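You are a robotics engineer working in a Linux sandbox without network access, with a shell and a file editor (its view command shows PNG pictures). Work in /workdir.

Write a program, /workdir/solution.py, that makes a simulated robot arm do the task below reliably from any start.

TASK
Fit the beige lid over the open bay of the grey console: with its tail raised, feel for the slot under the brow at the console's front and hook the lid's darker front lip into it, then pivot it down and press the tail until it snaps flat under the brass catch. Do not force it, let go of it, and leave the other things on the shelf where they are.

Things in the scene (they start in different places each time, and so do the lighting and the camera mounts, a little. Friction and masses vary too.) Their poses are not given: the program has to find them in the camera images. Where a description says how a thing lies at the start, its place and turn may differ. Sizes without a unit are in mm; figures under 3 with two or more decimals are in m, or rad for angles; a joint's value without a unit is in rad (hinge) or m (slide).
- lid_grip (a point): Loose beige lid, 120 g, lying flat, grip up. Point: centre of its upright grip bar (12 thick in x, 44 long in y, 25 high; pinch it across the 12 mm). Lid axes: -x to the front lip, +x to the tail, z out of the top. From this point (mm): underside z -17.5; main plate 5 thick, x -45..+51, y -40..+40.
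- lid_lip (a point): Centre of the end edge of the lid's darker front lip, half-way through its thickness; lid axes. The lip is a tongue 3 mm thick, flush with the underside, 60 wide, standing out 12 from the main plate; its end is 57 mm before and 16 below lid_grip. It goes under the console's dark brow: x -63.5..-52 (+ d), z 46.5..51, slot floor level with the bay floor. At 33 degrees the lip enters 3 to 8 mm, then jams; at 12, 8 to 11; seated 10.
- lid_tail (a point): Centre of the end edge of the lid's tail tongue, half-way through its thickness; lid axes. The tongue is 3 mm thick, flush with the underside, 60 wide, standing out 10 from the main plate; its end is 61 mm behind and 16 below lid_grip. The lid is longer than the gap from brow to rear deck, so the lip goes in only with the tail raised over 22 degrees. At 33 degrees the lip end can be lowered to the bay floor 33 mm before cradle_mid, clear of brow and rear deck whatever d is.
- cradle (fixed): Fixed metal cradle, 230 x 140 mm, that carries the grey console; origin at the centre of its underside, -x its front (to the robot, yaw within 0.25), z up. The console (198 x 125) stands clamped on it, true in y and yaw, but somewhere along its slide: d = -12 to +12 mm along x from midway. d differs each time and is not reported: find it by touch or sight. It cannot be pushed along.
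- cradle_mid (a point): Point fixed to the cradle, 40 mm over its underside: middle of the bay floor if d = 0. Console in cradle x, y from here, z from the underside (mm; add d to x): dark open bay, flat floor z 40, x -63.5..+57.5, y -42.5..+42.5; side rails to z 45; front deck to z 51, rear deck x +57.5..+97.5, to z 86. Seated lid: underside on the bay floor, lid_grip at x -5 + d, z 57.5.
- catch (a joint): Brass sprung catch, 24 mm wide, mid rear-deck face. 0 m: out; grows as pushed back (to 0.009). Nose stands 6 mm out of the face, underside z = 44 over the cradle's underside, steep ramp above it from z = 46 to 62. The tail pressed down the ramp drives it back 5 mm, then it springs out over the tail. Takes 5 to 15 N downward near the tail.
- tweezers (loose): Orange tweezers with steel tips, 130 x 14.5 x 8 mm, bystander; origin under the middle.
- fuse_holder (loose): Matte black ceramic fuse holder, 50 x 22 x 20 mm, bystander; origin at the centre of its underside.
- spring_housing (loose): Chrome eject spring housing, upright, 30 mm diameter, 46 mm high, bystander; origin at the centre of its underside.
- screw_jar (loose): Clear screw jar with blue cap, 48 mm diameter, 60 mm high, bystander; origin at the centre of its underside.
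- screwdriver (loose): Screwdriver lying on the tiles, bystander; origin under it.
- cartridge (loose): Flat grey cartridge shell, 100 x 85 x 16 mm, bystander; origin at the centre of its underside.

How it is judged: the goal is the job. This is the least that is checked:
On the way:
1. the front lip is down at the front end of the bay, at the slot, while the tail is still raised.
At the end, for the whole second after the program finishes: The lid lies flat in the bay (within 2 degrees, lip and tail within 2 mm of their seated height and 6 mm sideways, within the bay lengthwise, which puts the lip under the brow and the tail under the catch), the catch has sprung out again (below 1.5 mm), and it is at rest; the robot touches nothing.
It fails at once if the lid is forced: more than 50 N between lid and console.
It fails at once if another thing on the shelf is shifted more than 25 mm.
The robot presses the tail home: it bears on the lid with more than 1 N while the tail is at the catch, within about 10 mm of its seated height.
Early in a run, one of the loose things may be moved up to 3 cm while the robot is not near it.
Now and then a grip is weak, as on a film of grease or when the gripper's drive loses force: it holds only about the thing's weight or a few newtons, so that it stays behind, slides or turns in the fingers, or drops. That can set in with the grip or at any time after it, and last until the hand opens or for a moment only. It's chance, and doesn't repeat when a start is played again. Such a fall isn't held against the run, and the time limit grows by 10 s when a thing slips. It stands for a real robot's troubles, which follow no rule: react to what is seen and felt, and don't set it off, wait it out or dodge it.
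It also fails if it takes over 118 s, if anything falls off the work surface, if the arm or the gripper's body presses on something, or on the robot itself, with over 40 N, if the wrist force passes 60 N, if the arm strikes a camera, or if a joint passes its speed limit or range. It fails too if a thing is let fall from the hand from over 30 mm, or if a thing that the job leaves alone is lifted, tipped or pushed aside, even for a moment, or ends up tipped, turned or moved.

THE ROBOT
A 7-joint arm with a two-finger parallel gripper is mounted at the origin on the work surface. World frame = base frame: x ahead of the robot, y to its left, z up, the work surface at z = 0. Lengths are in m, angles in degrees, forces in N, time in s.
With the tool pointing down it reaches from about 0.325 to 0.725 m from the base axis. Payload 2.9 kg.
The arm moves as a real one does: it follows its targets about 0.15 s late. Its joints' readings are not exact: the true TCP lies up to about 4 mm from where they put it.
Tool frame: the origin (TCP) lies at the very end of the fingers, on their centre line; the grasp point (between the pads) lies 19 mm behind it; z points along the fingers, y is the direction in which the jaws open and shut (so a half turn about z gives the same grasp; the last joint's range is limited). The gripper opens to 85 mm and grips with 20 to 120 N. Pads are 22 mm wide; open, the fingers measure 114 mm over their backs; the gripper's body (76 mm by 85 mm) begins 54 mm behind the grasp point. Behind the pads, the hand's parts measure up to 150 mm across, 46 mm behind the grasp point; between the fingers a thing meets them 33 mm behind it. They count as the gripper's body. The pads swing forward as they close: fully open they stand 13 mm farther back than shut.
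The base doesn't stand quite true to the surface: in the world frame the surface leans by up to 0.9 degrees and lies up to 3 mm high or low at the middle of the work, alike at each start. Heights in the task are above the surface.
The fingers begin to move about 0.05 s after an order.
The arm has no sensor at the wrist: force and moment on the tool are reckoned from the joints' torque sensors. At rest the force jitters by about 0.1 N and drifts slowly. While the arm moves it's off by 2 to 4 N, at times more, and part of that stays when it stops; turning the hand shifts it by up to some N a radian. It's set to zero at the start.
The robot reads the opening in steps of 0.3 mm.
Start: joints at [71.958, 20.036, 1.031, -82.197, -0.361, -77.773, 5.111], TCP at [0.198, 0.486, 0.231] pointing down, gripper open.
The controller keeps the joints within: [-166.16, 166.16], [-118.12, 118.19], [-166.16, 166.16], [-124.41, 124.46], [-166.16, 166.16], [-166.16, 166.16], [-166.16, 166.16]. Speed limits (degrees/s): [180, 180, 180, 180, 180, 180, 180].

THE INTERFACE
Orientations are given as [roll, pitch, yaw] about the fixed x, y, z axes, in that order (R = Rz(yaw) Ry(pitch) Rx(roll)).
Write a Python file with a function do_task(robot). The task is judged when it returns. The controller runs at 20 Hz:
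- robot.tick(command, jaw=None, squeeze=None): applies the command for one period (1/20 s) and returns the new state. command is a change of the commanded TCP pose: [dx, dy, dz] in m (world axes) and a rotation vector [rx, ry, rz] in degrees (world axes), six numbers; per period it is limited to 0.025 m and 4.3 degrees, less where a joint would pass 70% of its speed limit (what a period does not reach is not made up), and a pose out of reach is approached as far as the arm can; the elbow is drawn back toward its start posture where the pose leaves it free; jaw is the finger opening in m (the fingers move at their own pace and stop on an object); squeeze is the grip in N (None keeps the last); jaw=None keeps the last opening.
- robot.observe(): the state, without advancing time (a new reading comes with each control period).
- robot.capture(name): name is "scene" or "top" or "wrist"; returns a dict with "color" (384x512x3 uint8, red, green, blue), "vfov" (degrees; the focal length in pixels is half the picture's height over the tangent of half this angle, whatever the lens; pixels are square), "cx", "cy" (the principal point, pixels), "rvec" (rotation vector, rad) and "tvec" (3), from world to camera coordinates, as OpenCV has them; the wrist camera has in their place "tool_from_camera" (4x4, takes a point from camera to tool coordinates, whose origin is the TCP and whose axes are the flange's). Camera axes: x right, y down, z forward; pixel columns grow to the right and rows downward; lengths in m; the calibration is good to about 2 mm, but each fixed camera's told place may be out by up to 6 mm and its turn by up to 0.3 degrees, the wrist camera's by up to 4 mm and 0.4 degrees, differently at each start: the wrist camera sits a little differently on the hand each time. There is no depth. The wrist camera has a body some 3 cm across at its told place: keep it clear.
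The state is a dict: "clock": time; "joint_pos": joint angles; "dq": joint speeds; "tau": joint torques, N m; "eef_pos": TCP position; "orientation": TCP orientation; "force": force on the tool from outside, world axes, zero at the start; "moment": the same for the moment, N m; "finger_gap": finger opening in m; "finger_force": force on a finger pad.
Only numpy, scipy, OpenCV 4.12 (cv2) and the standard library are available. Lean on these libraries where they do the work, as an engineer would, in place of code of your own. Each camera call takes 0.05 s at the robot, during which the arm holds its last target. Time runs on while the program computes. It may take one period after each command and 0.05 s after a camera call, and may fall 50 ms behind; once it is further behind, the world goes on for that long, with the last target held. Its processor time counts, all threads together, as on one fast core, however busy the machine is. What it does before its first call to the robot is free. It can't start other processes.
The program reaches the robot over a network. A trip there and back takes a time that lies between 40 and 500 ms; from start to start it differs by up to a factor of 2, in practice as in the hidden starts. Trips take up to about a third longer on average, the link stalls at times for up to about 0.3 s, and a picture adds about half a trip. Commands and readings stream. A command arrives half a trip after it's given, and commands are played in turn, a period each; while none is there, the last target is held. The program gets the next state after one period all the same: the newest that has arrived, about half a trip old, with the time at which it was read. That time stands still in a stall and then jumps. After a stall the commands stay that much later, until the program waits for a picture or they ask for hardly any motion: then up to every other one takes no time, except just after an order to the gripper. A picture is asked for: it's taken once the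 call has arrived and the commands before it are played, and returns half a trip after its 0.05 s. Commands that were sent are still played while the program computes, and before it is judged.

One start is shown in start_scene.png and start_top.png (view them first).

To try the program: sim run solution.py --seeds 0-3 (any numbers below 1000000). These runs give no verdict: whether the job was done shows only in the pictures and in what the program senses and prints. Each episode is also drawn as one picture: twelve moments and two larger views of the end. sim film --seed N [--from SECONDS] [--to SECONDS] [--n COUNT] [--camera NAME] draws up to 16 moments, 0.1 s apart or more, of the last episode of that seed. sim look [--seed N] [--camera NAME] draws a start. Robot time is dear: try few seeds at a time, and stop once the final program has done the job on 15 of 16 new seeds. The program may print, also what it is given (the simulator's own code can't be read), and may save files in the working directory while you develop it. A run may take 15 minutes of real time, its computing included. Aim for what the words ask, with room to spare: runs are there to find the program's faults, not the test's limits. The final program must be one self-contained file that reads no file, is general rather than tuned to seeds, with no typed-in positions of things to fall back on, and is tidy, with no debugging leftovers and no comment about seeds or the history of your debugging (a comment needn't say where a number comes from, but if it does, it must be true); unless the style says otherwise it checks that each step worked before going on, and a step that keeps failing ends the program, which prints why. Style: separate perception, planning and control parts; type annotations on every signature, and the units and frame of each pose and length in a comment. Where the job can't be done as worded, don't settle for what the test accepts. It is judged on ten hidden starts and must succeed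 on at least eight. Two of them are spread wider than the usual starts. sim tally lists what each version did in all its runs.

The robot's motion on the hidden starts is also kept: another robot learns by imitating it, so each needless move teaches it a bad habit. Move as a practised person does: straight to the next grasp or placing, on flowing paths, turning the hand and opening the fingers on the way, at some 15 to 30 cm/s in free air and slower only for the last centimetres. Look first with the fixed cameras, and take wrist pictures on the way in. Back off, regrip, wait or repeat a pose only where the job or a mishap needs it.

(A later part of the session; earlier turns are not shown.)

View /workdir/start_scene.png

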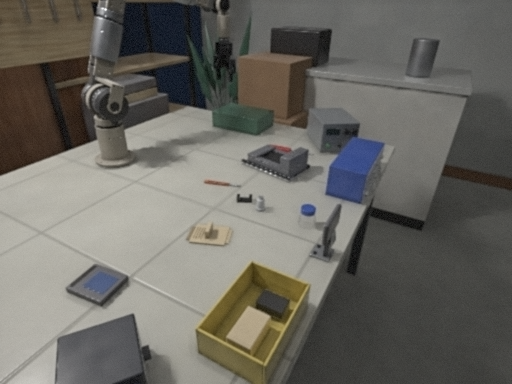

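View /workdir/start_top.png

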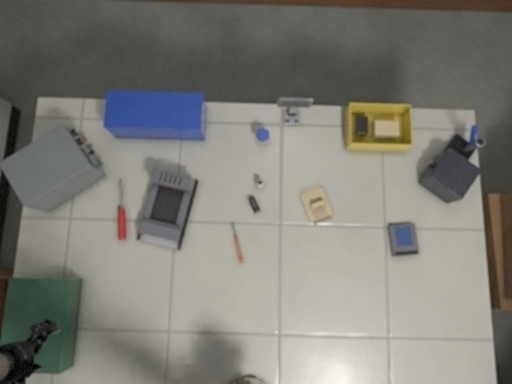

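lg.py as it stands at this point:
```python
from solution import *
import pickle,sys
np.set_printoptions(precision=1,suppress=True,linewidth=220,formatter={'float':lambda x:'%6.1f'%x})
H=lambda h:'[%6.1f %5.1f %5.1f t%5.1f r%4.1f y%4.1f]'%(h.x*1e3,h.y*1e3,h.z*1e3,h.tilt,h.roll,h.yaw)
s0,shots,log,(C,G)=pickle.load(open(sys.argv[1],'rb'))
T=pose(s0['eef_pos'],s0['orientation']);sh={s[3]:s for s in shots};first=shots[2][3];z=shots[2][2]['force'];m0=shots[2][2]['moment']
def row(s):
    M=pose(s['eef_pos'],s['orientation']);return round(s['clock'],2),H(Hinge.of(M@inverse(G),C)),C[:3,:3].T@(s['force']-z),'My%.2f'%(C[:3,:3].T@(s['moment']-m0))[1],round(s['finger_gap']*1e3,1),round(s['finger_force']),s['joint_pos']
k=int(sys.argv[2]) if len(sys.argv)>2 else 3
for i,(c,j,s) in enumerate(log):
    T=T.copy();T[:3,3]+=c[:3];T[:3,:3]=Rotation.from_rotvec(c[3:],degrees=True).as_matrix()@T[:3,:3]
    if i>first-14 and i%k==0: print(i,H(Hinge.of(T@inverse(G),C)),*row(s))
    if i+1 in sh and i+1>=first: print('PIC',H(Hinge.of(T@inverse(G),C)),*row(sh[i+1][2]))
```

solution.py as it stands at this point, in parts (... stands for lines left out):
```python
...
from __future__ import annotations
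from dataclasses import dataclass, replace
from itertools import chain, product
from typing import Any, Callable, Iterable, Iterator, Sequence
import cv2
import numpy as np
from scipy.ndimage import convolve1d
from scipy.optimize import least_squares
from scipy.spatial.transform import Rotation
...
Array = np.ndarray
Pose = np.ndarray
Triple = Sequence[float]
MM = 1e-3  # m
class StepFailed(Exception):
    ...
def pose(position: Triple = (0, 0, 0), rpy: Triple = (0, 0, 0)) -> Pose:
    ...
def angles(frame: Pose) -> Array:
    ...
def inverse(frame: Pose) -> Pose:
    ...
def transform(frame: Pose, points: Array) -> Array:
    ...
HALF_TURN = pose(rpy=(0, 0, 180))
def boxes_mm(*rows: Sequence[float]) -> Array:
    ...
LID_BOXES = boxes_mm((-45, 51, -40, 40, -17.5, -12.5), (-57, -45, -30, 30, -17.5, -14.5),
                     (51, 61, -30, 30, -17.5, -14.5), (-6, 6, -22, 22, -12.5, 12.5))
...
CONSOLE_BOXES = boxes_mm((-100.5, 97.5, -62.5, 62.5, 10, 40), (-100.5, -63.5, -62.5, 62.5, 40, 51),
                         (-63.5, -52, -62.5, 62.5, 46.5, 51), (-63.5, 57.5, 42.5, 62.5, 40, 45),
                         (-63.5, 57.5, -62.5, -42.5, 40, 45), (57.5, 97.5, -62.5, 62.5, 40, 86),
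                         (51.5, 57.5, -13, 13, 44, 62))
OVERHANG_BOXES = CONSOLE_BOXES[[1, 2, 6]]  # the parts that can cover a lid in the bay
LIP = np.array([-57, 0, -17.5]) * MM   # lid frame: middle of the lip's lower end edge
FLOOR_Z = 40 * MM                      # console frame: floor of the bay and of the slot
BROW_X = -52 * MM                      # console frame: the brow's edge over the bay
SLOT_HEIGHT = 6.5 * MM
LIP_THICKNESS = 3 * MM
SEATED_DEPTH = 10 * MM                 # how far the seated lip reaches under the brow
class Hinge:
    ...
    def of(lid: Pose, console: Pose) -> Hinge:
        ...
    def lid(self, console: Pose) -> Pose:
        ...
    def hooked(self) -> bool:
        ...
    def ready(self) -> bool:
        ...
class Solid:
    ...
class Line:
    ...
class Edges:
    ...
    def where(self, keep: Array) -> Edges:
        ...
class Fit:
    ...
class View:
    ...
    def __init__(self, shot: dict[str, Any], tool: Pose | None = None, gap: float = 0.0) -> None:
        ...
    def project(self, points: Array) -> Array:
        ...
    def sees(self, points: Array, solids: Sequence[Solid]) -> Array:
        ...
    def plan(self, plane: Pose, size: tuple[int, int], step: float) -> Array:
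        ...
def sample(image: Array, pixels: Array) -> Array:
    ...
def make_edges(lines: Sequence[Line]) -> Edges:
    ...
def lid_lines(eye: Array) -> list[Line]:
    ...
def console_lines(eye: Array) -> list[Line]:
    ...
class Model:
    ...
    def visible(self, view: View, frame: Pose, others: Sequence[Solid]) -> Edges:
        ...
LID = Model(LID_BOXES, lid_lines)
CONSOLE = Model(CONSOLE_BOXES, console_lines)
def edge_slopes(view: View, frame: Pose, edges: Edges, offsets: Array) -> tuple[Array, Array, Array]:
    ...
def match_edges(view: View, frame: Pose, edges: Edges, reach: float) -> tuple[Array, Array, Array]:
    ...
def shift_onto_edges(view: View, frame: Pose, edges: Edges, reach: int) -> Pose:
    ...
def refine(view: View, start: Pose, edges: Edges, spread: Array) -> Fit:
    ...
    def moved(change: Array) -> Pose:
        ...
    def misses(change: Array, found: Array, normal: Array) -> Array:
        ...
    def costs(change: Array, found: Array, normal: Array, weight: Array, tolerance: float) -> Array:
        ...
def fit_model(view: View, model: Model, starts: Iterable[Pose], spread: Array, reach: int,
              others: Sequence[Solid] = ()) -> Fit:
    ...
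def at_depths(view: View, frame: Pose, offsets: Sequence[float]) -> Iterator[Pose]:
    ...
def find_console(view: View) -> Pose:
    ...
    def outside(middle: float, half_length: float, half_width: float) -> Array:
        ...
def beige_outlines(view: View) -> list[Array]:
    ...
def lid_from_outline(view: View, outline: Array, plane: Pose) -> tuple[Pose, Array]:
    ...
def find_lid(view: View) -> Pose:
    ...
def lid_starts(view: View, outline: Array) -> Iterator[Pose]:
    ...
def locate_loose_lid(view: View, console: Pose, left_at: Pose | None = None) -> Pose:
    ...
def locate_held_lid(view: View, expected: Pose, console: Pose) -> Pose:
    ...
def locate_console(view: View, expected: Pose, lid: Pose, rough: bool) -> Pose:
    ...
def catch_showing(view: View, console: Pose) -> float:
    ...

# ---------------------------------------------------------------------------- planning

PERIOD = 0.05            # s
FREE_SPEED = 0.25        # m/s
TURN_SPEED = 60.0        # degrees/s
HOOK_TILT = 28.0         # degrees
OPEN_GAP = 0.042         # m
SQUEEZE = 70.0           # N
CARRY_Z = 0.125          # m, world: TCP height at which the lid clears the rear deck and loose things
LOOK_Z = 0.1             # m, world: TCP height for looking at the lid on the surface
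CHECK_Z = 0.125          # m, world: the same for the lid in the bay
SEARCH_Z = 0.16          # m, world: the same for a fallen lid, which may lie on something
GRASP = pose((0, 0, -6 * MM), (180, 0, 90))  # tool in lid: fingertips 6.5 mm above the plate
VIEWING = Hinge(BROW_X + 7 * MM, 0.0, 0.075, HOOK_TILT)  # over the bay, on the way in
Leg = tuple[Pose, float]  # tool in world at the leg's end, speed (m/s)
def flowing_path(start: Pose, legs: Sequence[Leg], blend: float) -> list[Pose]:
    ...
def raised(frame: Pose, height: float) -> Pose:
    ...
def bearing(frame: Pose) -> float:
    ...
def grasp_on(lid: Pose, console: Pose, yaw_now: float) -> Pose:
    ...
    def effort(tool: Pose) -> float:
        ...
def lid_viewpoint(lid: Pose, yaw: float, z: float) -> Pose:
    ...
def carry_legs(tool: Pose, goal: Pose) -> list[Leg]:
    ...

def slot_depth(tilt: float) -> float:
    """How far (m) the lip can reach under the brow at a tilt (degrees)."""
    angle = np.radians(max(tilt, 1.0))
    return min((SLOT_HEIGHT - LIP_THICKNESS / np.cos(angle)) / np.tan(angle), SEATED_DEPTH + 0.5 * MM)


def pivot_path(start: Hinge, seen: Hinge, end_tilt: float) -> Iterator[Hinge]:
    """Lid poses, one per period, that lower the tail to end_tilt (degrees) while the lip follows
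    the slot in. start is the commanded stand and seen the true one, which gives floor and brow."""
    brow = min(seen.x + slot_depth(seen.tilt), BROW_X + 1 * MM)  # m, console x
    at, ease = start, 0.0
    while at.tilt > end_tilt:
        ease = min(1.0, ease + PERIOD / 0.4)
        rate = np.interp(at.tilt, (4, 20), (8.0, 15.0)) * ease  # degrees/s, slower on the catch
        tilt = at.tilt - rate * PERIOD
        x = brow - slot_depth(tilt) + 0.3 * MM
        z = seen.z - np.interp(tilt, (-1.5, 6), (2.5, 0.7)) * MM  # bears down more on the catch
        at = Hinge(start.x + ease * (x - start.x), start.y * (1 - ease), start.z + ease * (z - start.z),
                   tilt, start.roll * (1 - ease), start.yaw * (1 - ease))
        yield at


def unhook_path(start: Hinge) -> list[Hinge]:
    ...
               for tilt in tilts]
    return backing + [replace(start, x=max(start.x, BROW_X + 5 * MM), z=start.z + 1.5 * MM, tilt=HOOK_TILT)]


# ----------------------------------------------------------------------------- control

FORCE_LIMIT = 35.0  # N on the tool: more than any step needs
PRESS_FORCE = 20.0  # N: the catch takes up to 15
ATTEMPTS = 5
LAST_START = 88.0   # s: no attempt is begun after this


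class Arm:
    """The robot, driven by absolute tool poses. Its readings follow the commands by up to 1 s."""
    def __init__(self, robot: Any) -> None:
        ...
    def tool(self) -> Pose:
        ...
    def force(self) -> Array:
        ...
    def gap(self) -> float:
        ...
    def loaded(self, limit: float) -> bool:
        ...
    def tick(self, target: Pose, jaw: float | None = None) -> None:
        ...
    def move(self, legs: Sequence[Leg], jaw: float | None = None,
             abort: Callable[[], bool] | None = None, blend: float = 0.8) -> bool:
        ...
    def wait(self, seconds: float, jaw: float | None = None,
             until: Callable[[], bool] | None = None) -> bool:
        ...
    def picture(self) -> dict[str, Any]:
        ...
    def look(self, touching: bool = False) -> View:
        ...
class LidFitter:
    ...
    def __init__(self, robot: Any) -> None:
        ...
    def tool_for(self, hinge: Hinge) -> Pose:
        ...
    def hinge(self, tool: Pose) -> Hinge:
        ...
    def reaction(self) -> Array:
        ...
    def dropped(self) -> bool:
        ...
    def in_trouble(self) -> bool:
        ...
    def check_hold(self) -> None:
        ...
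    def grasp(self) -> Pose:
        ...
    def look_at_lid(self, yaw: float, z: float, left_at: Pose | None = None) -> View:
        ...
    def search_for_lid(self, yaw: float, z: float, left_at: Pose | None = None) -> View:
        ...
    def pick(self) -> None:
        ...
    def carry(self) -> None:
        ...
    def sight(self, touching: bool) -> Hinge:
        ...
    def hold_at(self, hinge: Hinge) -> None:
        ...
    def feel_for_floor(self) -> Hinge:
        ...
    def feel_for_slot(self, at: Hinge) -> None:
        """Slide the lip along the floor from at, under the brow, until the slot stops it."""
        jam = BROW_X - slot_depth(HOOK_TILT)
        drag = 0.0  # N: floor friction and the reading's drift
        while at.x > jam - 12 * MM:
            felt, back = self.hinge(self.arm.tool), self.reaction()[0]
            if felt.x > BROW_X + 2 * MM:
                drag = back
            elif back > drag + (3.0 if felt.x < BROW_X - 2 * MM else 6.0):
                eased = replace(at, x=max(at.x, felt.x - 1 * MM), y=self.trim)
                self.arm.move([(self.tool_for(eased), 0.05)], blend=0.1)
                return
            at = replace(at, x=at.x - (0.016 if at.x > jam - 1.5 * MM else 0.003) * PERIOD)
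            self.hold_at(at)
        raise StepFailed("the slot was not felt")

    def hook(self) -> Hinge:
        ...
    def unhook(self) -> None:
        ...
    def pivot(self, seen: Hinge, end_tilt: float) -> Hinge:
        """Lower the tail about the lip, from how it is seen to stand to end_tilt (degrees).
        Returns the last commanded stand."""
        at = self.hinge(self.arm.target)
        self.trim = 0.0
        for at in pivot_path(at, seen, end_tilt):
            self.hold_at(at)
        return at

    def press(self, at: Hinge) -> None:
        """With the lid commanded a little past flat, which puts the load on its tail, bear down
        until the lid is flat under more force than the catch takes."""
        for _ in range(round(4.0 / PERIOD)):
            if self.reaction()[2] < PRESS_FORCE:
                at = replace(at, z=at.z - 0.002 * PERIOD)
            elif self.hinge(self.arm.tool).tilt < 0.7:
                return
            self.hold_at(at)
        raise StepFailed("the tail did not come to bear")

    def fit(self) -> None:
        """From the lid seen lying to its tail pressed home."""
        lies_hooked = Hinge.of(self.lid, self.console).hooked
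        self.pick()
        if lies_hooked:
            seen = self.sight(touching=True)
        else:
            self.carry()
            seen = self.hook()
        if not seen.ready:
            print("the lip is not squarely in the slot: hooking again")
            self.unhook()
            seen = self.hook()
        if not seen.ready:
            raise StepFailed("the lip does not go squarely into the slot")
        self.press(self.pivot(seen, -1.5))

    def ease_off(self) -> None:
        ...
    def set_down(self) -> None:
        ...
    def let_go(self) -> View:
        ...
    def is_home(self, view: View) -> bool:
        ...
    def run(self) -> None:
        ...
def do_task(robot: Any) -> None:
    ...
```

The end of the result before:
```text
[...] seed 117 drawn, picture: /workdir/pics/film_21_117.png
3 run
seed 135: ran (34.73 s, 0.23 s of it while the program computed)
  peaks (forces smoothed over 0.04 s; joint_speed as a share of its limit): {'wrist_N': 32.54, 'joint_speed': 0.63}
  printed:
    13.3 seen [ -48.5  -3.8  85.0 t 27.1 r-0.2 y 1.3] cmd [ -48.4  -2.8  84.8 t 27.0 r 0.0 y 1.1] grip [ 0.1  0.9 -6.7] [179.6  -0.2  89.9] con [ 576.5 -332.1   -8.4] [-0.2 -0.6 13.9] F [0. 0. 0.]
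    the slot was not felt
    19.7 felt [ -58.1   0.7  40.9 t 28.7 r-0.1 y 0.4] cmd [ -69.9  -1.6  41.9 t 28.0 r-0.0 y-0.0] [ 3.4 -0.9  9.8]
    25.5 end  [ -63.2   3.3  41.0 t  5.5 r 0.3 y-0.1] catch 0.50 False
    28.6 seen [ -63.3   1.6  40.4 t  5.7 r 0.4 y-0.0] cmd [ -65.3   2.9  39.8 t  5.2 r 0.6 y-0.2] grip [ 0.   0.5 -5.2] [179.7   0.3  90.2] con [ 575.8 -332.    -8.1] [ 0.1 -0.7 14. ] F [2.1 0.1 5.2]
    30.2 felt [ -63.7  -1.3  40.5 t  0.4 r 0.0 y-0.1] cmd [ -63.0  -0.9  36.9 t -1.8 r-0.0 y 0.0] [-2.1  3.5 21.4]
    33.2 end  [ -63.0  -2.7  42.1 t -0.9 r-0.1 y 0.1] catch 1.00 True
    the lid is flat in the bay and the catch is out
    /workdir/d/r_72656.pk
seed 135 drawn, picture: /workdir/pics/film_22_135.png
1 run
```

```bash
cd /workdir; python3 lg.py d/r_21293.pk 3 | cut -c1-125 | tail -52|head -45; echo; python3 lg.py d/r_58786.pk 3 | cut -c1-125 | tail -48|head -34; echo;  python3 lg.py d/r_72656.pk 5 | cut -c1-190 | head -34
```

```text
285 [ -62.8   0.5  40.6 t 28.4 r 0.7 y-0.4] 16.82 [ -57.4   0.7  41.8 t 28.6 r 0.8 y-0.4] [   3.6   -0.7   -4.1] My-0.61 10.5
288 [ -58.9   0.5  40.6 t 28.4 r 0.7 y-0.4] 16.97 [ -59.3   0.3  41.4 t 28.7 r 0.8 y-0.6] [   7.3   -0.8   -8.4] My-1.18 10.5
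291 [ -58.4   0.5  40.6 t 28.4 r 0.7 y-0.4] 17.12 [ -59.9   0.4  41.4 t 28.7 r 0.8 y-0.6] [   9.4    0.1  -10.6] My-1.45 10.5
294 [ -58.4   0.5  40.6 t 28.4 r 0.7 y-0.4] 17.26 [ -60.5   0.2  41.2 t 28.7 r 0.8 y-0.6] [  10.5    0.6  -11.9] My-1.61 10.5
297 [ -58.4   0.5  40.6 t 28.4 r 0.7 y-0.4] 17.41 [ -60.8   0.0  41.2 t 28.7 r 0.8 y-0.6] [  12.7    1.4  -11.2] My-2.01 10.5
PIC [ -58.4   0.5  40.6 t 28.4 r 0.7 y-0.4] 18.23 [ -58.9  -1.3  40.5 t 28.5 r 0.3 y 0.3] [   0.2   -0.2   -0.5] My-0.12 10.5
300 [ -58.5   0.4  40.3 t 27.8 r 0.5 y-0.3] 18.38 [ -58.8  -1.0  40.6 t 28.5 r 0.4 y 0.0] [   0.4   -0.5   -1.1] My-0.12 10.5
303 [ -59.1   0.3  40.0 t 26.4 r 0.2 y-0.1] 18.53 [ -58.8  -0.9  40.6 t 28.5 r 0.4 y-0.1] [   0.2   -0.8   -1.1] My-0.09 10.5
306 [ -60.1   0.3  39.8 t 24.3 r 0.0 y 0.0] 18.68 [ -58.7  -0.8  40.6 t 28.5 r 0.5 y-0.2] [  -0.4   -0.3   -0.6] My-0.01 10.5
309 [ -61.0   0.3  39.8 t 22.0 r 0.0 y 0.0] 18.82 [ -58.5  -0.9  40.7 t 28.5 r 0.5 y-0.3] [  -0.7   -0.4   -0.3] My-0.00 10.5
312 [ -62.2   0.4  39.8 t 19.8 r 0.0 y 0.0] 18.98 [ -58.3  -0.1  40.2 t 28.2 r 0.4 y-0.1] [  -0.6   -0.8    1.5] My-0.08 10.5
315 [ -63.4   0.4  39.8 t 17.6 r 0.0 y 0.0] 19.13 [ -58.2   0.1  39.6 t 27.1 r 0.1 y-0.1] [  -1.3   -1.7    8.5] My-0.17 10.5
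318 [ -63.4   0.4  39.8 t 15.5 r 0.0 y 0.0] 19.28 [ -58.3   0.2  39.5 t 25.3 r 0.1 y-0.6] [  -1.0   -1.2    8.6] My-0.24 10.5
321 [ -63.4   0.4  39.8 t 13.6 r 0.0 y 0.0] 19.43 [ -58.6   0.3  39.5 t 23.2 r 0.1 y-0.7] [   0.6   -0.7    6.5] My-0.42 10.5
324 [ -63.4   0.3  39.8 t 11.8 r 0.0 y 0.0] 19.58 [ -59.0   0.5  39.5 t 21.0 r 0.1 y-0.7] [   1.4   -1.0    7.1] My-0.54 10.5
327 [ -63.4   0.3  39.8 t 10.2 r 0.0 y 0.0] 19.73 [ -59.8   0.8  39.5 t 19.0 r 0.2 y-0.7] [   1.3   -0.7    5.8] My-0.46 10.5
330 [ -63.4   0.2  39.8 t  8.6 r 0.0 y 0.0] 19.88 [ -62.3  -0.1  39.9 t 16.7 r 0.1 y-0.7] [  -0.2   -1.6    0.6] My-0.14 10.5
333 [ -63.4   0.2  39.8 t  7.1 r 0.0 y 0.0] 20.03 [ -62.8  -0.2  40.6 t 14.6 r 0.1 y-0.6] [  -0.2   -0.8   -0.6] My-0.18 10.5
336 [ -63.4   0.2  39.8 t  5.7 r 0.0 y 0.0] 20.18 [ -63.1  -0.4  40.4 t 12.8 r-0.0 y-0.3] [   0.3   -0.5    0.0] My-0.25 10.5
339 [ -63.4   0.3  39.5 t  4.5 r 0.0 y 0.0] 20.33 [ -63.3  -0.5  40.2 t 10.9 r-0.1 y-0.1] [  -0.4   -1.1   -0.2] My-0.22 10.5
342 [ -63.4   0.3  39.2 t  3.2 r 0.0 y 0.0] 20.48 [ -63.4  -0.5  40.1 t  9.3 r-0.1 y-0.0] [  -0.1   -1.1    0.1] My-0.28 10.5
345 [ -63.4   0.4  38.9 t  2.0 r 0.0 y 0.0] 20.62 [ -63.4  -0.5  40.1 t  7.9 r-0.1 y 0.1] [   0.1   -1.1    0.5] My-0.33 10.5
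348 [ -63.4   0.4  38.6 t  0.8 r 0.0 y 0.0] 20.77 [ -64.2  -0.2  40.0 t  6.4 r-0.1 y 0.2] [  -1.2   -1.1    2.9] My-0.07 10.5
351 [ -63.4   0.4  38.3 t -0.4 r 0.0 y 0.0] 20.93 [ -64.9   1.4  39.9 t  5.0 r-0.1 y 0.4] [  -2.0   -2.6    4.8] My-0.02 10.5
354 [ -63.4   0.3  38.0 t -1.6 r 0.0 y 0.0] 21.07 [ -65.0   1.1  39.7 t  3.8 r-0.1 y 0.3] [  -2.8   -1.8    7.4] My0.27 10.5 
357 [ -63.4   0.2  37.7 t -1.6 r 0.0 y 0.0] 21.23 [ -64.9   1.0  39.4 t  2.5 r-0.1 y 0.3] [  -3.1   -1.6    7.4] My0.51 10.5 
360 [ -63.4   0.1  37.4 t -1.6 r 0.0 y 0.0] 21.38 [ -64.5   0.9  39.4 t  1.5 r-0.1 y 0.3] [  -2.1   -2.0    8.5] My0.36 10.5 
363 [ -63.4  -0.0  37.1 t -1.6 r 0.0 y 0.0] 21.53 [ -63.0   0.9  40.0 t  0.4 r-0.0 y 0.3] [  -4.5   -2.8   16.1] My0.19 10.5 
366 [ -63.4  -0.0  37.1 t -1.5 r-0.0 y 0.0] 21.68 [ -63.2   1.1  41.1 t -0.8 r-0.0 y 0.3] [ -10.3   -3.7   26.9] My0.61 10.5 
369 [ -63.2   0.6  40.3 t -0.5 r-0.0 y 0.2] 21.83 [ -63.4   1.2  41.5 t -1.2 r 0.0 y 0.3] [ -11.8   -4.4   30.3] My0.76 10.5 
372 [ -63.1   1.0  41.9 t  0.0 r-0.0 y 0.3] 21.98 [ -63.4   1.2  41.6 t -1.3 r 0.0 y 0.3] [ -12.5   -5.5   33.2] My0.84 10.5 
375 [ -63.1   1.0  41.9 t  0.0 r-0.0 y 0.3] 22.13 [ -63.4   1.2  41.6 t -1.4 r 0.1 y 0.2] [ -13.6   -6.0   37.1] My1.08 10.5 
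378 [ -63.1   1.0  41.9 t  0.0 r-0.0 y 0.3] 22.28 [ -63.4   1.4  41.7 t -1.4 r 0.1 y 0.1] [ -14.3   -5.9   39.4] My1.20 10.5 
381 [ -63.1   1.0  41.9 t  0.0 r-0.0 y 0.3] 22.43 [ -63.2   1.6  41.5 t -1.1 r-0.0 y 0.1] [  -8.6   -6.2   20.5] My0.30 10.5 
384 [ -63.1   1.0  41.9 t  0.0 r-0.0 y 0.3] 22.57 [ -63.0   1.7  41.3 t -0.5 r 0.0 y 0.0] [  -5.4   -4.1   10.6] My0.04 10.5 
387 [ -63.1   1.0  41.9 t  0.0 r-0.0 y 0.3] 22.73 [ -62.9   1.7  41.2 t -0.4 r 0.0 y 0.0] [  -4.3   -2.9    8.7] My0.01 10.5 
390 [ -63.1   1.0  41.9 t  0.0 r-0.0 y 0.3] 22.88 [ -62.9   1.6  41.1 t -0.3 r-0.0 y 0.0] [  -4.1   -2.8    7.8] My-0.04 10.5
393 [ -63.1   1.0  41.9 t  0.0 r-0.0 y 0.3] 23.03 [ -62.9   1.6  41.2 t -0.3 r-0.1 y 0.1] [  -4.2   -3.2    8.0] My-0.07 10.5
396 [ -63.1   1.0  41.9 t  0.0 r-0.0 y 0.3] 23.18 [ -62.9   1.6  41.1 t -0.3 r-0.1 y 0.1] [  -3.9   -3.1    8.1] My-0.08 10.5
399 [ -63.1   1.0  41.9 t  0.0 r-0.0 y 0.3] 23.33 [ -62.9   1.6  41.1 t -0.3 r-0.1 y 0.0] [  -4.0   -3.0    8.0] My-0.10 10.5
402 [ -63.1   1.0  42.0 t -0.0 r-0.0 y 0.3] 23.48 [ -62.9   1.6  41.1 t -0.3 r-0.1 y 0.0] [  -4.1   -3.0    7.8] My-0.07 10.5
405 [ -63.1   1.0  43.7 t -0.0 r-0.0 y 0.3] 23.62 [ -62.9   1.6  41.1 t -0.3 r-0.1 y 0.0] [  -4.2   -3.2    7.9] My-0.06 10.5
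408 [ -63.1   0.9  50.2 t  0.0 r-0.0 y 0.3] 23.78 [ -62.6   1.7  40.8 t -0.2 r-0.0 y 0.2] [   0.2   -1.7   -0.1] My-0.45 13.8
411 [ -63.0   0.1  64.6 t  0.0 r-0.1 y 0.3] 23.93 [ -62.2   1.6  40.3 t -0.0 r-0.0 y 0.3] [   0.4   -1.6   -0.3] My-0.45 36.2
414 [ -62.9  -1.6  84.4 t  0.1 r-0.1 y 0.2] 24.08 [ -62.7   0.9  41.2 t  0.1 r-0.1 y 0.4] [   0.1   -1.6    0.2] My-0.43 42.1

420 [ -62.0   0.2  42.8 t 20.3 r 0.0 y-0.0] 25.17 [ -59.1   0.0  43.7 t 28.3 r-0.2 y 0.1] [   0.2    5.8    0.6] My-1.47 11.5
423 [ -63.3   0.2  42.8 t 18.1 r 0.0 y-0.0] 25.32 [ -59.7   0.3  44.4 t 27.5 r 0.0 y-0.1] [  -0.5    6.5    0.3] My-1.27 11.5
426 [ -63.6   0.1  42.8 t 16.0 r 0.0 y-0.0] 25.47 [ -60.2  -0.0  44.2 t 25.6 r 0.2 y-0.1] [  -2.3    7.4    1.5] My-1.20 11.5
429 [ -63.6   0.2  42.8 t 14.1 r 0.0 y-0.0] 25.62 [ -61.0  -0.3  44.0 t 23.5 r 0.2 y-0.1] [  -2.6    7.2    1.0] My-1.25 11.5
432 [ -63.6   0.2  42.8 t 12.3 r 0.0 y-0.0] 25.76 [ -62.0  -0.2  43.9 t 21.3 r 0.2 y-0.1] [  -2.8    6.4    1.4] My-1.22 11.5
435 [ -63.6   0.2  42.8 t 10.6 r 0.0 y-0.0] 25.92 [ -62.9  -0.3  43.9 t 19.0 r 0.2 y-0.1] [  -1.9    5.7    1.2] My-1.34 11.5
438 [ -63.6   0.2  42.8 t  9.0 r 0.0 y-0.0] 26.07 [ -63.3  -0.4  43.8 t 16.9 r 0.1 y-0.0] [  -2.0    6.4    1.5] My-1.46 11.5
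441 [ -63.6   0.3  42.8 t  7.5 r 0.0 y-0.0] 26.22 [ -63.6  -0.6  43.4 t 14.8 r 0.1 y 0.0] [  -2.2    6.8    1.2] My-1.57 11.5
444 [ -63.6   0.4  42.8 t  6.1 r 0.0 y-0.0] 26.37 [ -64.0  -1.9  43.3 t 12.9 r 0.0 y-0.0] [  -1.2    7.7    0.4] My-1.70 11.5
447 [ -63.6   0.5  42.5 t  4.8 r 0.0 y-0.0] 26.52 [ -64.3  -1.7  43.3 t 11.1 r-0.1 y 0.1] [  -1.0    5.6    0.4] My-1.35 11.5
450 [ -63.6   0.7  42.2 t  3.5 r 0.0 y-0.0] 26.66 [ -64.5  -1.0  43.1 t  9.5 r-0.0 y 0.2] [  -2.1    5.0    1.0] My-1.18 11.5
453 [ -63.6   0.7  41.9 t  2.3 r 0.0 y-0.0] 26.81 [ -64.6  -0.6  42.9 t  7.9 r 0.0 y 0.2] [  -3.6    5.3    1.3] My-1.12 11.5
456 [ -63.6   0.8  41.6 t  1.1 r-0.0 y-0.0] 26.97 [ -64.7  -0.5  42.9 t  6.4 r 0.1 y 0.2] [  -4.0    5.1    1.5] My-0.91 11.5
459 [ -63.6   0.8  41.3 t -0.1 r-0.0 y-0.0] 27.11 [ -64.9  -0.3  42.7 t  5.1 r 0.1 y 0.2] [  -5.9    5.9    1.4] My-0.85 11.5
462 [ -63.6   0.8  41.0 t -1.3 r-0.0 y-0.0] 27.27 [ -65.1  -0.1  42.5 t  3.7 r 0.1 y 0.2] [  -6.1    5.5    1.3] My-0.84 11.5
465 [ -63.6   0.8  40.8 t -1.7 r-0.0 y-0.0] 27.42 [ -65.3   0.1  42.3 t  2.5 r 0.1 y 0.1] [  -7.7    5.0    1.8] My-0.73 11.5
468 [ -63.6   0.8  40.5 t -1.7 r-0.0 y-0.0] 27.56 [ -65.3   0.2  41.8 t  1.3 r 0.1 y 0.1] [  -8.4    5.7    0.9] My-0.43 11.5
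471 [ -63.6   0.8  40.2 t -1.7 r-0.0 y-0.0] 27.72 [ -64.4   0.2  41.6 t  0.2 r 0.1 y 0.1] [  -6.7    5.9    1.2] My-0.63 11.5
474 [ -63.6   0.8  39.9 t -1.7 r-0.0 y-0.0] 27.87 [ -63.2   0.1  41.7 t -0.8 r 0.1 y 0.2] [  -6.9    6.0    1.4] My-0.89 11.8
477 [ -63.6   0.8  39.6 t -1.7 r-0.0 y-0.0] 28.02 [ -63.2  -0.2  41.6 t -1.5 r 0.1 y 0.3] [  -7.6    6.7    3.5] My-0.94 11.8
480 [ -63.6   0.8  39.3 t -1.7 r-0.0 y-0.0] 28.16 [ -63.2  -0.5  41.5 t -1.7 r 0.1 y 0.4] [  -8.2    6.6    4.4] My-0.90 11.8
483 [ -63.6   0.9  39.0 t -1.7 r-0.0 y-0.0] 28.32 [ -63.3  -0.5  41.2 t -1.8 r 0.1 y 0.4] [ -10.8    7.3    5.7] My-0.48 12.2
486 [ -63.6   0.9  38.7 t -1.7 r-0.0 y-0.0] 28.47 [ -63.3  -0.8  41.2 t -1.8 r 0.1 y 0.4] [ -13.3    7.8   11.0] My-0.01 12.2
489 [ -63.6   1.0  38.4 t -1.7 r-0.0 y-0.0] 28.62 [ -63.2  -1.5  41.2 t -1.9 r 0.0 y 0.4] [ -15.6    7.9   15.6] My0.38 12.2 
492 [ -63.4   0.5  38.8 t -1.3 r 0.0 y 0.1] 28.76 [ -63.3  -2.2  41.5 t -1.9 r 0.0 y 0.5] [ -20.9   10.7   25.1] My0.76 10.9 
495 [ -62.8  -1.6  40.7 t -0.1 r 0.0 y 0.4] 28.92 [ -63.3  -2.2  41.4 t -2.0 r 0.0 y 0.4] [ -22.2   10.5   28.6] My0.70 10.9 
498 [ -62.8  -1.7  40.8 t -0.0 r 0.0 y 0.4] 29.07 [ -63.3  -2.2  41.4 t -2.0 r 0.0 y 0.4] [ -21.3   10.3   28.3] My0.56 10.9 
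501 [ -62.8  -1.7  40.8 t -0.0 r 0.0 y 0.4] 29.2 [ -63.3  -2.2  41.4 t -2.0 r-0.0 y 0.4] [ -20.9   10.4   28.8] My0.46 10.9 7
504 [ -62.8  -1.7  40.8 t -0.0 r 0.0 y 0.4] 29.37 [ -63.3  -2.2  41.2 t -1.8 r 0.0 y 0.4] [ -16.8    8.7   23.0] My-0.02 10.9
507 [ -62.8  -1.7  40.8 t -0.0 r 0.0 y 0.4] 29.52 [ -63.0  -2.2  40.4 t -1.0 r 0.1 y 0.4] [ -11.9    8.6   10.6] My-0.22 10.9
510 [ -62.8  -1.7  40.8 t -0.0 r 0.0 y 0.4] 29.67 [ -62.9  -2.1  40.1 t -0.7 r 0.1 y 0.2] [  -9.8    7.6    8.6] My-0.19 10.9
513 [ -62.8  -1.7  40.8 t -0.0 r 0.0 y 0.4] 29.82 [ -62.8  -2.1  40.0 t -0.6 r 0.1 y 0.2] [  -9.7    7.5    8.4] My-0.18 10.9
516 [ -62.8  -1.7  40.8 t -0.0 r 0.0 y 0.4] 29.97 [ -62.8  -2.1  40.0 t -0.6 r 0.1 y 0.2] [  -9.7    7.5    8.5] My-0.16 10.9
519 [ -62.8  -1.7  40.8 t -0.0 r 0.0 y 0.4] 30.12 [ -62.9  -2.2  40.0 t -0.6 r 0.1 y 0.2] [  -9.8    7.6    8.7] My-0.17 10.9

215 [ -46.7  -1.5  83.2 t 27.0 r 0.3 y 0.9] 12.07 [ -57.2  -7.1  99.2 t 26.5 r-0.6 y 1.0] [  -0.6   -1.2   -1.0] My-0.05 10.5 68 [ -56.0   28.9   26.9  -89.3   10.1  -45.8 -145.0]
220 [ -46.7  -1.5  83.1 t 27.0 r 0.3 y 0.9] 12.32 [ -48.8  -2.5  87.1 t 26.9 r-0.0 y 1.3] [  -0.9   -1.5   -0.3] My-0.00 10.5 68 [ -54.6   30.2   25.7  -89.1   11.4  -44.9 -146.3]
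225 [ -46.7  -1.5  83.1 t 27.0 r 0.3 y 0.9] 12.57 [ -46.2  -1.1  83.7 t 27.1 r 0.2 y 1.2] [  -0.6    0.0   -0.2] My0.01 10.5 68 [ -53.5   30.5   24.4  -88.9   12.5  -44.7 -147.0]
PIC [ -46.7  -1.5  83.1 t 27.0 r 0.3 y 0.9] 13.26 [ -46.9  -2.5  83.4 t 27.2 r 0.1 y 1.0] [   0.0    0.0    0.0] My0.00 10.5 68 [ -51.9   30.7   22.0  -88.2   14.2  -45.0 -148.2]
230 [ -46.4  -1.2  79.6 t 27.1 r 0.3 y 0.7] 13.5 [ -47.0  -2.4  83.3 t 27.1 r 0.2 y 1.0] [  -0.4    0.2   -0.1] My-0.00 10.5 68 [ -51.9   30.7   21.9  -88.2   14.2  -45.0 -148.2]
235 [ -44.7   0.0  62.9 t 27.7 r 0.3 y 0.2] 13.75 [ -47.0  -2.4  83.3 t 27.1 r 0.1 y 1.0] [  -0.1   -0.0   -0.1] My-0.01 10.5 68 [ -51.9   30.7   21.9  -88.2   14.2  -45.0 -148.3]
240 [ -43.4   0.9  47.9 t 28.0 r 0.3 y-0.2] 14.01 [ -46.9  -1.6  81.0 t 27.2 r 0.3 y 0.9] [  -0.8   -0.2   -0.3] My0.03 10.5 68 [ -51.4   30.9   21.1  -88.2   14.9  -44.9 -148.8]
245 [ -43.4   1.0  41.7 t 28.0 r 0.3 y-0.3] 14.26 [ -44.2  -2.5  68.6 t 27.8 r 0.0 y 0.5] [  -0.2   -1.2   -0.1] My0.02 10.5 68 [ -50.8   31.8   20.3  -88.9   16.0  -42.7 -149.7]
250 [ -43.4   1.0  40.8 t 28.0 r 0.3 y-0.3] 14.51 [ -43.7  -0.3  51.4 t 28.1 r 0.1 y-0.0] [  -0.2   -1.1   -0.2] My0.03 10.5 68 [ -50.4   32.8   19.8  -90.0   17.1  -40.4 -150.8]
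255 [ -44.9   1.1  39.9 t 28.0 r 0.3 y-0.3] 14.74 [ -43.5   0.0  44.4 t 28.2 r 0.1 y-0.1] [  -0.0   -0.5    0.2] My0.02 10.5 68 [ -50.1   33.4   19.4  -90.3   17.6  -39.6 -151.4]
260 [ -46.4   1.2  39.1 t 28.0 r 0.3 y-0.3] 15.01 [ -43.7   0.3  41.2 t 28.1 r 0.2 y-0.1] [   0.8   -0.7    0.3] My0.03 10.5 68 [ -49.8   33.6   19.0  -90.3   18.0  -39.3 -151.8]
265 [ -46.4   1.3  38.2 t 28.0 r 0.3 y-0.3] 15.26 [ -44.5   0.2  40.6 t 28.2 r 0.1 y-0.1] [   0.6    0.0    0.2] My0.02 10.5 68 [ -49.6   33.7   18.6  -90.3   18.4  -39.3 -152.2]
270 [ -46.4   1.4  37.3 t 28.0 r 0.3 y-0.3] 15.5 [ -45.9   0.9  39.7 t 28.2 r 0.5 y-0.8] [   0.6   -0.0    1.0] My-0.03 10.5 68 [ -49.5   33.7   18.2  -90.5   18.8  -39.3 -152.0]
275 [ -48.0   1.5  40.2 t 28.0 r 0.3 y-0.3] 15.76 [ -46.2   0.2  39.6 t 28.2 r 0.2 y-0.3] [   0.3   -0.5    3.6] My-0.12 10.5 69 [ -49.4   33.7   17.9  -90.5   19.1  -39.2 -152.7]
280 [ -52.0   1.6  40.2 t 28.0 r 0.3 y-0.3] 16.01 [ -45.9   0.1  39.2 t 28.3 r 0.1 y-0.3] [  -0.0   -0.3    9.8] My-0.37 10.5 70 [ -49.2   33.7   17.7  -90.4   19.4  -39.1 -153.0]
285 [ -56.0   1.8  40.2 t 28.0 r 0.3 y-0.3] 16.24 [ -45.9   0.1  39.0 t 28.3 r 0.1 y-0.3] [   0.8   -0.2   12.1] My-0.62 10.5 70 [ -49.0   33.7   17.4  -90.4   19.7  -39.1 -153.2]
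290 [ -58.7   1.9  40.2 t 28.0 r 0.3 y-0.3] 16.51 [ -45.9   0.0  39.1 t 28.5 r 0.0 y-0.2] [   0.8   -0.6   12.6] My-0.70 10.5 70 [ -49.0   33.7   17.3  -90.5   20.1  -39.0 -153.6]
295 [ -59.4   2.0  40.2 t 28.0 r 0.3 y-0.3] 16.76 [ -46.9   1.5  39.2 t 28.6 r-0.0 y 0.1] [   1.8   -1.6   11.1] My-0.84 10.5 70 [ -49.2   33.5   17.4  -90.9   20.4  -38.9 -154.3]
300 [ -60.2   1.8  40.2 t 28.0 r 0.3 y-0.3] 17.01 [ -49.2   2.9  39.2 t 28.7 r 0.1 y 0.1] [   2.4   -0.5   10.8] My-0.94 10.5 70 [ -49.4   33.2   17.4  -91.2   20.8  -39.0 -154.8]
305 [ -60.9   1.5  40.2 t 28.0 r 0.3 y-0.3] 17.26 [ -50.4   3.1  39.1 t 28.7 r 0.1 y 0.1] [   2.1   -0.7   10.7] My-0.96 10.5 70 [ -49.5   33.2   17.3  -91.4   21.0  -39.0 -155.0]
310 [ -61.7   1.2  40.2 t 28.0 r 0.3 y-0.3] 17.51 [ -51.3   3.1  39.1 t 28.7 r 0.1 y 0.1] [   2.3   -0.7   10.9] My-0.95 10.5 70 [ -49.5   33.1   17.2  -91.4   21.2  -39.0 -155.2]
315 [ -62.4   0.9  40.2 t 28.0 r 0.3 y-0.3] 17.75 [ -51.8   3.1  39.1 t 28.7 r 0.1 y 0.1] [   1.8   -0.4   11.2] My-0.90 10.5 70 [ -49.5   33.1   17.1  -91.4   21.3  -39.1 -155.3]
320 [ -63.2   0.6  40.2 t 28.0 r 0.3 y-0.3] 18.01 [ -52.5   3.0  39.1 t 28.7 r 0.1 y 0.1] [   2.0   -0.5   11.0] My-0.88 10.5 70 [ -49.5   33.1   17.0  -91.4   21.4  -39.2 -155.5]
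325 [ -63.9   0.3  40.2 t 28.0 r 0.3 y-0.3] 18.26 [ -53.1   2.8  39.1 t 28.7 r 0.2 y 0.1] [   1.8   -0.4   11.1] My-0.94 10.5 70 [ -49.5   33.1   16.9  -91.4   21.5  -39.2 -155.6]
330 [ -64.7   0.0  40.3 t 28.0 r 0.3 y-0.3] 18.51 [ -53.9   2.5  39.1 t 28.7 r 0.2 y 0.1] [   1.7   -0.6   10.9] My-0.92 10.5 70 [ -49.5   33.1   16.8  -91.4   21.6  -39.3 -155.8]
335 [ -65.4  -0.2  40.3 t 28.0 r 0.3 y-0.3] 18.75 [ -54.8   2.1  39.2 t 28.7 r 0.2 y 0.1] [   1.4   -0.3   10.7] My-0.95 10.5 70 [ -49.5   33.1   16.7  -91.4   21.7  -39.3 -155.9]
340 [ -66.2  -0.3  40.3 t 28.0 r 0.3 y-0.3] 19.01 [ -55.7   1.8  39.1 t 28.6 r 0.2 y 0.1] [   1.7   -1.0   10.9] My-0.98 10.5 70 [ -49.6   33.1   16.7  -91.4   21.7  -39.4 -156.1]
345 [ -66.9  -0.5  40.3 t 28.0 r 0.3 y-0.3] 19.25 [ -56.2   1.7  39.1 t 28.7 r 0.2 y 0.1] [   1.5   -0.8   10.5] My-1.01 10.5 70 [ -49.6   33.0   16.6  -91.5   21.9  -39.4 -156.2]
350 [ -67.7  -0.6  40.3 t 28.0 r 0.3 y-0.3] 19.51 [ -56.4   1.7  39.2 t 28.7 r 0.2 y 0.1] [   2.2   -0.4   10.3] My-1.13 10.5 70 [ -49.7   33.0   16.6  -91.5   22.0  -39.4 -156.3]
355 [ -68.1  -0.6  40.3 t 28.1 r 0.3 y-0.2] 19.76 [ -56.5   1.7  39.2 t 28.8 r 0.1 y 0.2] [   3.5   -1.2    9.4] My-1.32 10.5 69 [ -49.7   33.0   16.6  -91.5   22.1  -39.4 -156.5]
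360 [ -58.7   1.3  40.6 t 28.6 r 0.2 y 0.1] 20.0 [ -56.7   1.7  39.3 t 28.8 r 0.1 y 0.2] [   4.7   -1.5    8.6] My-1.48 10.5 69 [ -49.7   33.0   16.6  -91.6   22.1  -39.4 -156.6]
365 [ -56.5   1.7  40.7 t 28.7 r 0.2 y 0.2] 20.25 [ -56.7   1.7  39.3 t 28.8 r 0.1 y 0.3] [   5.5   -2.2    8.3] My-1.64 10.5 69 [ -49.7   33.0   16.6  -91.6   22.2  -39.4 -156.7]
370 [ -56.8   1.1  39.4 t 27.3 r 0.2 y-0.1] 20.5 [ -56.6   1.8  39.3 t 28.9 r 0.1 y 0.2] [   2.0   -2.8    8.1] My-0.88 10.5 69 [ -49.7   33.0   16.5  -91.6   22.3  -39.3 -156.7]
375 [ -58.3   0.8  38.5 t 23.9 r 0.3 y-0.3] 20.76 [ -56.5   1.7  39.2 t 28.9 r 0.1 y 0.2] [   0.1   -1.7    9.1] My-0.55 10.5 70 [ -49.6   33.0   16.4  -91.6   22.4  -39.2 -156.7]
```

```bash
cd /workdir; python3 - <<'E'
s=open('solution.py').read()
def R(a,b):
    global s
    assert a in s,a
    s=s.replace(a,b)
def between(a,b,new):
    global s
    i=s.index(a);j=s.index(b,i) if b else len(s);s=s[:i]+new+s[j:]
R("def pivot_path(start: Hinge, seen: Hinge, end_tilt: float)","def pivot_path(start: Hinge, seen: Hinge, end_tilt: float, sink: float)")
R('''which gives floor and brow."""''','''which gives floor and brow.
    On the catch the lip is commanded up to sink (m) below the floor, to load the lid."""''')
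R("z = seen.z - np.interp(tilt, (-1.5, 6), (2.5, 0.7)) * MM  # bears down more on the catch","z = seen.z - np.interp(tilt, (PRESS_TILT, 6), (sink, 0.7 * MM))")
R("OPEN_GAP =","PRESS_TILT = -1.2        # degrees: commanded a little past flat, which puts the load on the tail\nOPEN_GAP =")
R("def pivot_path",'''def arm_give(frame: Pose) -> float:
    """About how far (m per N) the arm yields to an upward force at a pose (in world)."""
    return float(frame[0, 3] ** 2 + frame[1, 3] ** 2) / 1850


def pivot_path''')
R("PRESS_FORCE = 20.0","PRESS_FORCE = 18.0")
R('''        for at in pivot_path(at, seen, end_tilt):''','''        sink = PRESS_FORCE * arm_give(self.console) + LIP[0] * np.radians(-PRESS_TILT)  # m, at the lip
        for at in pivot_path(at, seen, end_tilt, sink):''')
between("    def press(","    def fit(",'''    def press(self, at: Hinge) -> None:
        """Bear down on the tail from at, until the lid is flat under more force than the catch
        takes. The load grows slowly, and only once the readings have caught up with the pivot."""
        for tick in range(round(5.0 / PERIOD)):
            flat, bearing_down = self.hinge(self.arm.tool).tilt < 0.7, self.reaction()[2] > PRESS_FORCE
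            if flat and bearing_down:
                return
            if not bearing_down and (flat or tick * PERIOD > 1.0):
                at = replace(at, z=at.z - 6.0 * arm_give(self.console) * PERIOD)  # 6 N/s
            self.hold_at(at)
        raise StepFailed("the tail did not come to bear")

''')
R("self.pivot(seen, -1.5)","self.pivot(seen, PRESS_TILT)")
between("        drag = 0.0  #","        raise StepFailed(\"the slot was not",'''        highest = at.z + 1.5 * MM
        drag = 0.0  # N: floor friction and the reading's drift
        while at.x > jam - 16 * MM:
            felt = self.hinge(self.arm.tool)
            back, _, up = self.reaction()
            if felt.x > BROW_X + 2 * MM:
                drag = back
            elif back > drag + (3.0 if felt.x < BROW_X - 2 * MM else 6.0):
                eased = replace(at, x=max(at.x, felt.x - 1 * MM), y=self.trim)
                self.arm.move([(self.tool_for(eased), 0.05)], blend=0.1)
                return
            creeping = at.x < jam - 1.5 * MM
            lift = 0.0015 if creeping and up > 6 else 0.0  # m/s: a lip that bears hard drags
            at = replace(at, x=at.x - (0.003 if creeping else 0.016) * PERIOD,
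                         z=min(at.z + lift * PERIOD, highest))
            self.hold_at(at)
''')
open('solution.py','w').write(s)
E
cat > f_drop.txt <<'E'
_n=[0]
def _fault(j,jaw,sq):
    if _n[0]==0 and j.gripping and np.linalg.norm((j.arm.target-j.console)[:2,3])<DIST and j.arm.target[2,3]>.09:
        _n[0]=1;print('DROP');return .03,20
    if 0<_n[0]<5:
        _n[0]+=1
        if _n[0]==5: return 0.0,70
    return jaw,sq
E
cat solution.py rec.txt > dev.py; sim run dev.py --seeds 108,130; (cat solution.py rec.txt f_drop.txt; echo DIST=0.2) > dev2.py; sim run dev2.py --seeds 104;  (cat solution.py rec.txt f_drop.txt; echo DIST=0.025) > dev2.py; sim run dev2.py --seeds 106-107
```

```text
seed 108: ran (26.37 s, 0.33 s of it while the program computed)
  peaks (forces smoothed over 0.04 s; joint_speed as a share of its limit): {'wrist_N': 24.36, 'joint_speed': 0.63}
  printed:
    13.2 seen [ -50.1  -3.2  75.8 t 27.8 r-1.1 y 1.9] cmd [ -48.9  -1.2  76.6 t 27.8 r-0.8 y 1.7] grip [ 0.  -2.3 -4.8] [180.   -0.1  90.2] con [453.1 200.5  -2.5] [ 0.7 -0.1 -4.5] F [0. 0. 0.]
    18.3 seen [ -59.5  -0.1  40.5 t 28.6 r 0.5 y-0.1] cmd [ -59.0   0.9  40.8 t 28.4 r 0.4 y 0.1] grip [-0.  -2.8 -5.9] [-179.6    0.4   90.3] con [453.5 201.2  -1.4] [ 0.8 -0.  -4.7] F [ 5.1  2.  -0.1]
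    21.7 felt [ -64.1   0.3  41.3 t -0.5 r-0.1 y 0.4] cmd [ -64.0   1.2  39.2 t -1.5 r-0.0 y 0.0] [-4.3 -3.3 19.8]
    24.8 end  [ -61.3   0.9  41.6 t  0.1 r-0.6 y 0.0] catch 1.00 True
    the lid is flat in the bay and the catch is out
    /workdir/d/r_21293.pk
seed 130: ran (24.72 s, 0.19 s of it while the program computed)
  peaks (forces smoothed over 0.04 s; joint_speed as a share of its limit): {'wrist_N': 27.42, 'joint_speed': 0.17}
  printed:
    11.9 seen [ -43.2   8.6  80.7 t 26.8 r-1.6 y 0.0] cmd [ -42.9   9.4  80.5 t 27.0 r-1.7 y-0.1] grip [-0.  -0.1 -6.2] [180.    1.6 -90.4] con [ 494.9 -275.3   -4.5] [-0.1 -1.1 -2.5] F [0. 0. 0.]
    16.6 seen [ -58.6  -1.1  42.4 t 28.4 r-0.6 y 0.6] cmd [ -59.4  -0.2  42.4 t 28.3 r-0.4 y 0.3] grip [-0.   0.1 -6.4] [179.8   1.8 -90.5] con [ 494.2 -274.8   -5.8] [ 0.  -0.8 -2.6] F [ 6.6 -0.9 -6.4]
    20.1 felt [ -64.1  -0.8  43.5 t -1.4 r 0.0 y 0.1] cmd [ -63.1   1.4  40.2 t -1.6 r-0.0 y 0.0] [-3.7 -0.  19.3]
    23.2 end  [ -62.8  -2.1  42.7 t -0.9 r-0.2 y 0.2] catch 1.00 True
    the lid is flat in the bay and the catch is out
    /workdir/d/r_66931.pk
seed 108 drawn, picture: /workdir/pics/film_24_108.png
seed 130 drawn, picture: /workdir/pics/film_24_130.png
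2 run
seed 104: ran (32.12 s, 0.28 s of it while the program computed)
  peaks (forces smoothed over 0.04 s; joint_speed as a share of its limit): {'wrist_N': 21.66, 'joint_speed': 0.42}
  printed:
    DROP
    the lid slipped out of the fingers
    9.0 felt [ -81.0 130.0 114.3 t 16.2 r 0.1 y-21.3] cmd [ -46.9   5.6  96.4 t 27.5 r-0.0 y-1.0] [0.6 0.3 0.3]
    11.6 end  [ -90.1 205.6   7.3 t  7.2 r-8.1 y-37.0] catch 0.57 False
    17.9 seen [ -47.6  11.1  75.4 t 26.4 r-1.1 y-0.4] cmd [ -46.7  12.0  76.0 t 26.4 r-1.0 y-0.5] grip [-0.  -3.7 -3.5] [180.   -0.   89.9] con [ 591.1 -158.5   -2. ] [  0.8  -1.6 -10.9] F [0. 0. 0.]
    23.7 seen [ -59.0  -0.5  42.1 t 30.1 r 0.4 y 0.2] cmd [ -58.9   1.1  42.6 t 29.7 r 0.6 y 0.1] grip [-0.1 -4.  -4. ] [-179.1    0.5   89.8] con [ 589.1 -157.7   -1.3] [  0.7  -0.9 -11. ] F [12.2 -1.8 -8.4]
    27.5 felt [ -63.0   1.1  42.4 t -0.7 r 0.1 y 0.2] cmd [ -63.9  -1.6  39.1 t -1.3 r 0.0 y-0.0] [-0.3  2.  18.5]
    30.6 end  [ -63.2   0.2  42.8 t -1.3 r-0.7 y-0.3] catch 1.00 True
    the lid is flat in the bay and the catch is out
    /workdir/d/r_64478.pk
seed 104 drawn, picture: /workdir/pics/film_25_104.png
1 run
seed 106: ran (29.92 s, 0.42 s of it while the program computed)
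  peaks (forces smoothed over 0.04 s; joint_speed as a share of its limit): {'wrist_N': 22.12, 'joint_speed': 0.55}
  printed:
    DROP
    the lid slipped out of the fingers
    10.4 felt [ -47.5 -12.6 100.4 t 28.3 r-1.1 y-1.0] cmd [ -45.0   0.0  75.6 t 28.0 r-0.0 y-0.0] [-3.9  2.6 -0.8]
    13.1 end  [ -51.8  11.2  42.6 t 22.2 r 0.5 y-2.4] catch 0.00 False
    17.9 seen [ -44.9  -1.1  71.6 t 27.9 r-0.2 y 0.2] cmd [ -44.0  -0.5  72.3 t 27.9 r-0.0 y 0.0] grip [ 0.   1.9 -2.8] [179.8  -0.2  90.1] con [ 637.6 -190.2   -1.7] [ 0.6 -0.6 -1.2] F [0. 0. 0.]
    22.4 seen [ -58.9   1.3  40.0 t 29.5 r 0.1 y 0.4] cmd [ -59.2   0.6  40.9 t 29.1 r 0.3 y 0.2] grip [-0.   1.4 -3.4] [-179.9    0.1   90. ] con [ 636.5 -190.     0.1] [ 0.6  0.2 -1.3] F [10.1  1.1 -3.4]
    25.7 felt [ -62.6  -1.2  41.1 t -0.2 r-0.1 y 0.2] cmd [ -63.7  -0.0  36.7 t -1.6 r 0.0 y 0.0] [-0.3  1.2 19.2]
    28.4 end  [ -63.6  -2.8  41.7 t -0.2 r-0.5 y 0.3] catch 1.00 True
    the lid is flat in the bay and the catch is out
    /workdir/d/r_02746.pk
seed 107: ran (51.64 s, 0.31 s of it while the program computed)
  peaks (forces smoothed over 0.04 s; joint_speed as a share of its limit): {'wrist_N': 24.48, 'joint_speed': 0.42}
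  printed:
    DROP
    the lid slipped out of the fingers
    12.1 felt [ -44.3   1.3  96.6 t 28.4 r-0.1 y-0.0] cmd [ -45.0  -0.0  75.1 t 28.0 r-0.0 y 0.0] [1.3 0.6 1.5]
    14.9 end  [ -61.1 -11.3  43.9 t  5.8 r-3.4 y 3.3] catch 0.22 False
    18.1 seen [ -61.3 -11.3  43.4 t  5.7 r-2.9 y 3.4] cmd [ -61.3 -10.1  43.3 t  5.6 r-2.8 y 3.3] grip [-0.  -3.1 -5.5] [179.9   0.7  89.8] con [553.3 174.5  -1.1] [ 0.7 -1.   6.9] F [ 2.5 -0.2  1.1]
    the lip is not squarely in the slot: hooking again
    21.1 seen [ -46.7   0.2  75.2 t 27.9 r 0.2 y 0.2] cmd [ -46.6   0.8  74.6 t 27.8 r 0.3 y 0.1] grip [ 0.  -3.4 -5.6] [179.7   1.   89.6] con [554.9 174.   -0.5] [ 0.6 -1.   6.9] F [0. 0. 0.]
    26.3 seen [ -59.7  -1.3  44.1 t 28.5 r 0.9 y-0.1] cmd [ -60.0   2.4  45.0 t 28.1 r 1.0 y-0.0] grip [-0.  -4.  -6.1] [-179.9    2.    89.6] con [555.3 174.2  -1.5] [ 0.6 -1.3  6.9] F [12.   0.1 -9.2]
    29.5 felt [ -64.7  -1.4  45.2 t -0.1 r-0.6 y 0.3] cmd [ -64.2   2.5  41.9 t -1.3 r 0.0 y-0.0] [-1.5 -0.  18.8]
    32.5 end  [ -62.8  -3.4  44.1 t  3.9 r-3.0 y 0.5] catch 0.43 False
    35.4 seen [ -62.7  -3.3  43.8 t  3.9 r-2.8 y 0.5] cmd [ -62.6  -2.5  43.5 t  3.7 r-2.7 y 0.5] grip [ 0.   0.4 -4.8] [179.8   0.4  89.9] con [553.4 174.6  -1.2] [ 0.7 -1.2  6.9] F [1.3 1.2 2.1]
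    the lip is not squarely in the slot: hooking again
    38.5 seen [ -47.2  -0.1  75.1 t 28.0 r 0.3 y 0.4] cmd [ -47.0   0.1  74.7 t 27.8 r 0.3 y 0.2] grip [ 0.   0.1 -5. ] [179.5   0.8  89.7] con [554.8 174.7  -0.7] [ 0.7 -1.1  6.9] F [0. 0. 0.]
    43.5 seen [ -60.0  -0.3  44.5 t 28.3 r 0.5 y-0.3] cmd [ -60.3   2.9  45.8 t 28.0 r 0.4 y 0.0] grip [ 0.  -0.7 -5.8] [179.6   1.2  89.7] con [555.2 174.2  -1.5] [ 0.6 -1.3  6.9] F [11.8 -2.  -6.5]
    47.2 felt [ -65.0  -0.7  44.2 t -1.3 r 0.1 y 0.1] cmd [ -64.5   1.7  41.8 t -1.4 r 0.0 y 0.0] [-2.  -1.7 18.1]
    50.1 end  [ -63.2  -2.1  42.7 t -1.3 r-0.8 y-0.2] catch 1.00 True
    the lid is flat in the bay and the catch is out
    /workdir/d/r_27869.pk
seed 106 drawn, picture: /workdir/pics/film_27_106.png
seed 107 drawn, picture: /workdir/pics/film_27_107.png
2 run
```

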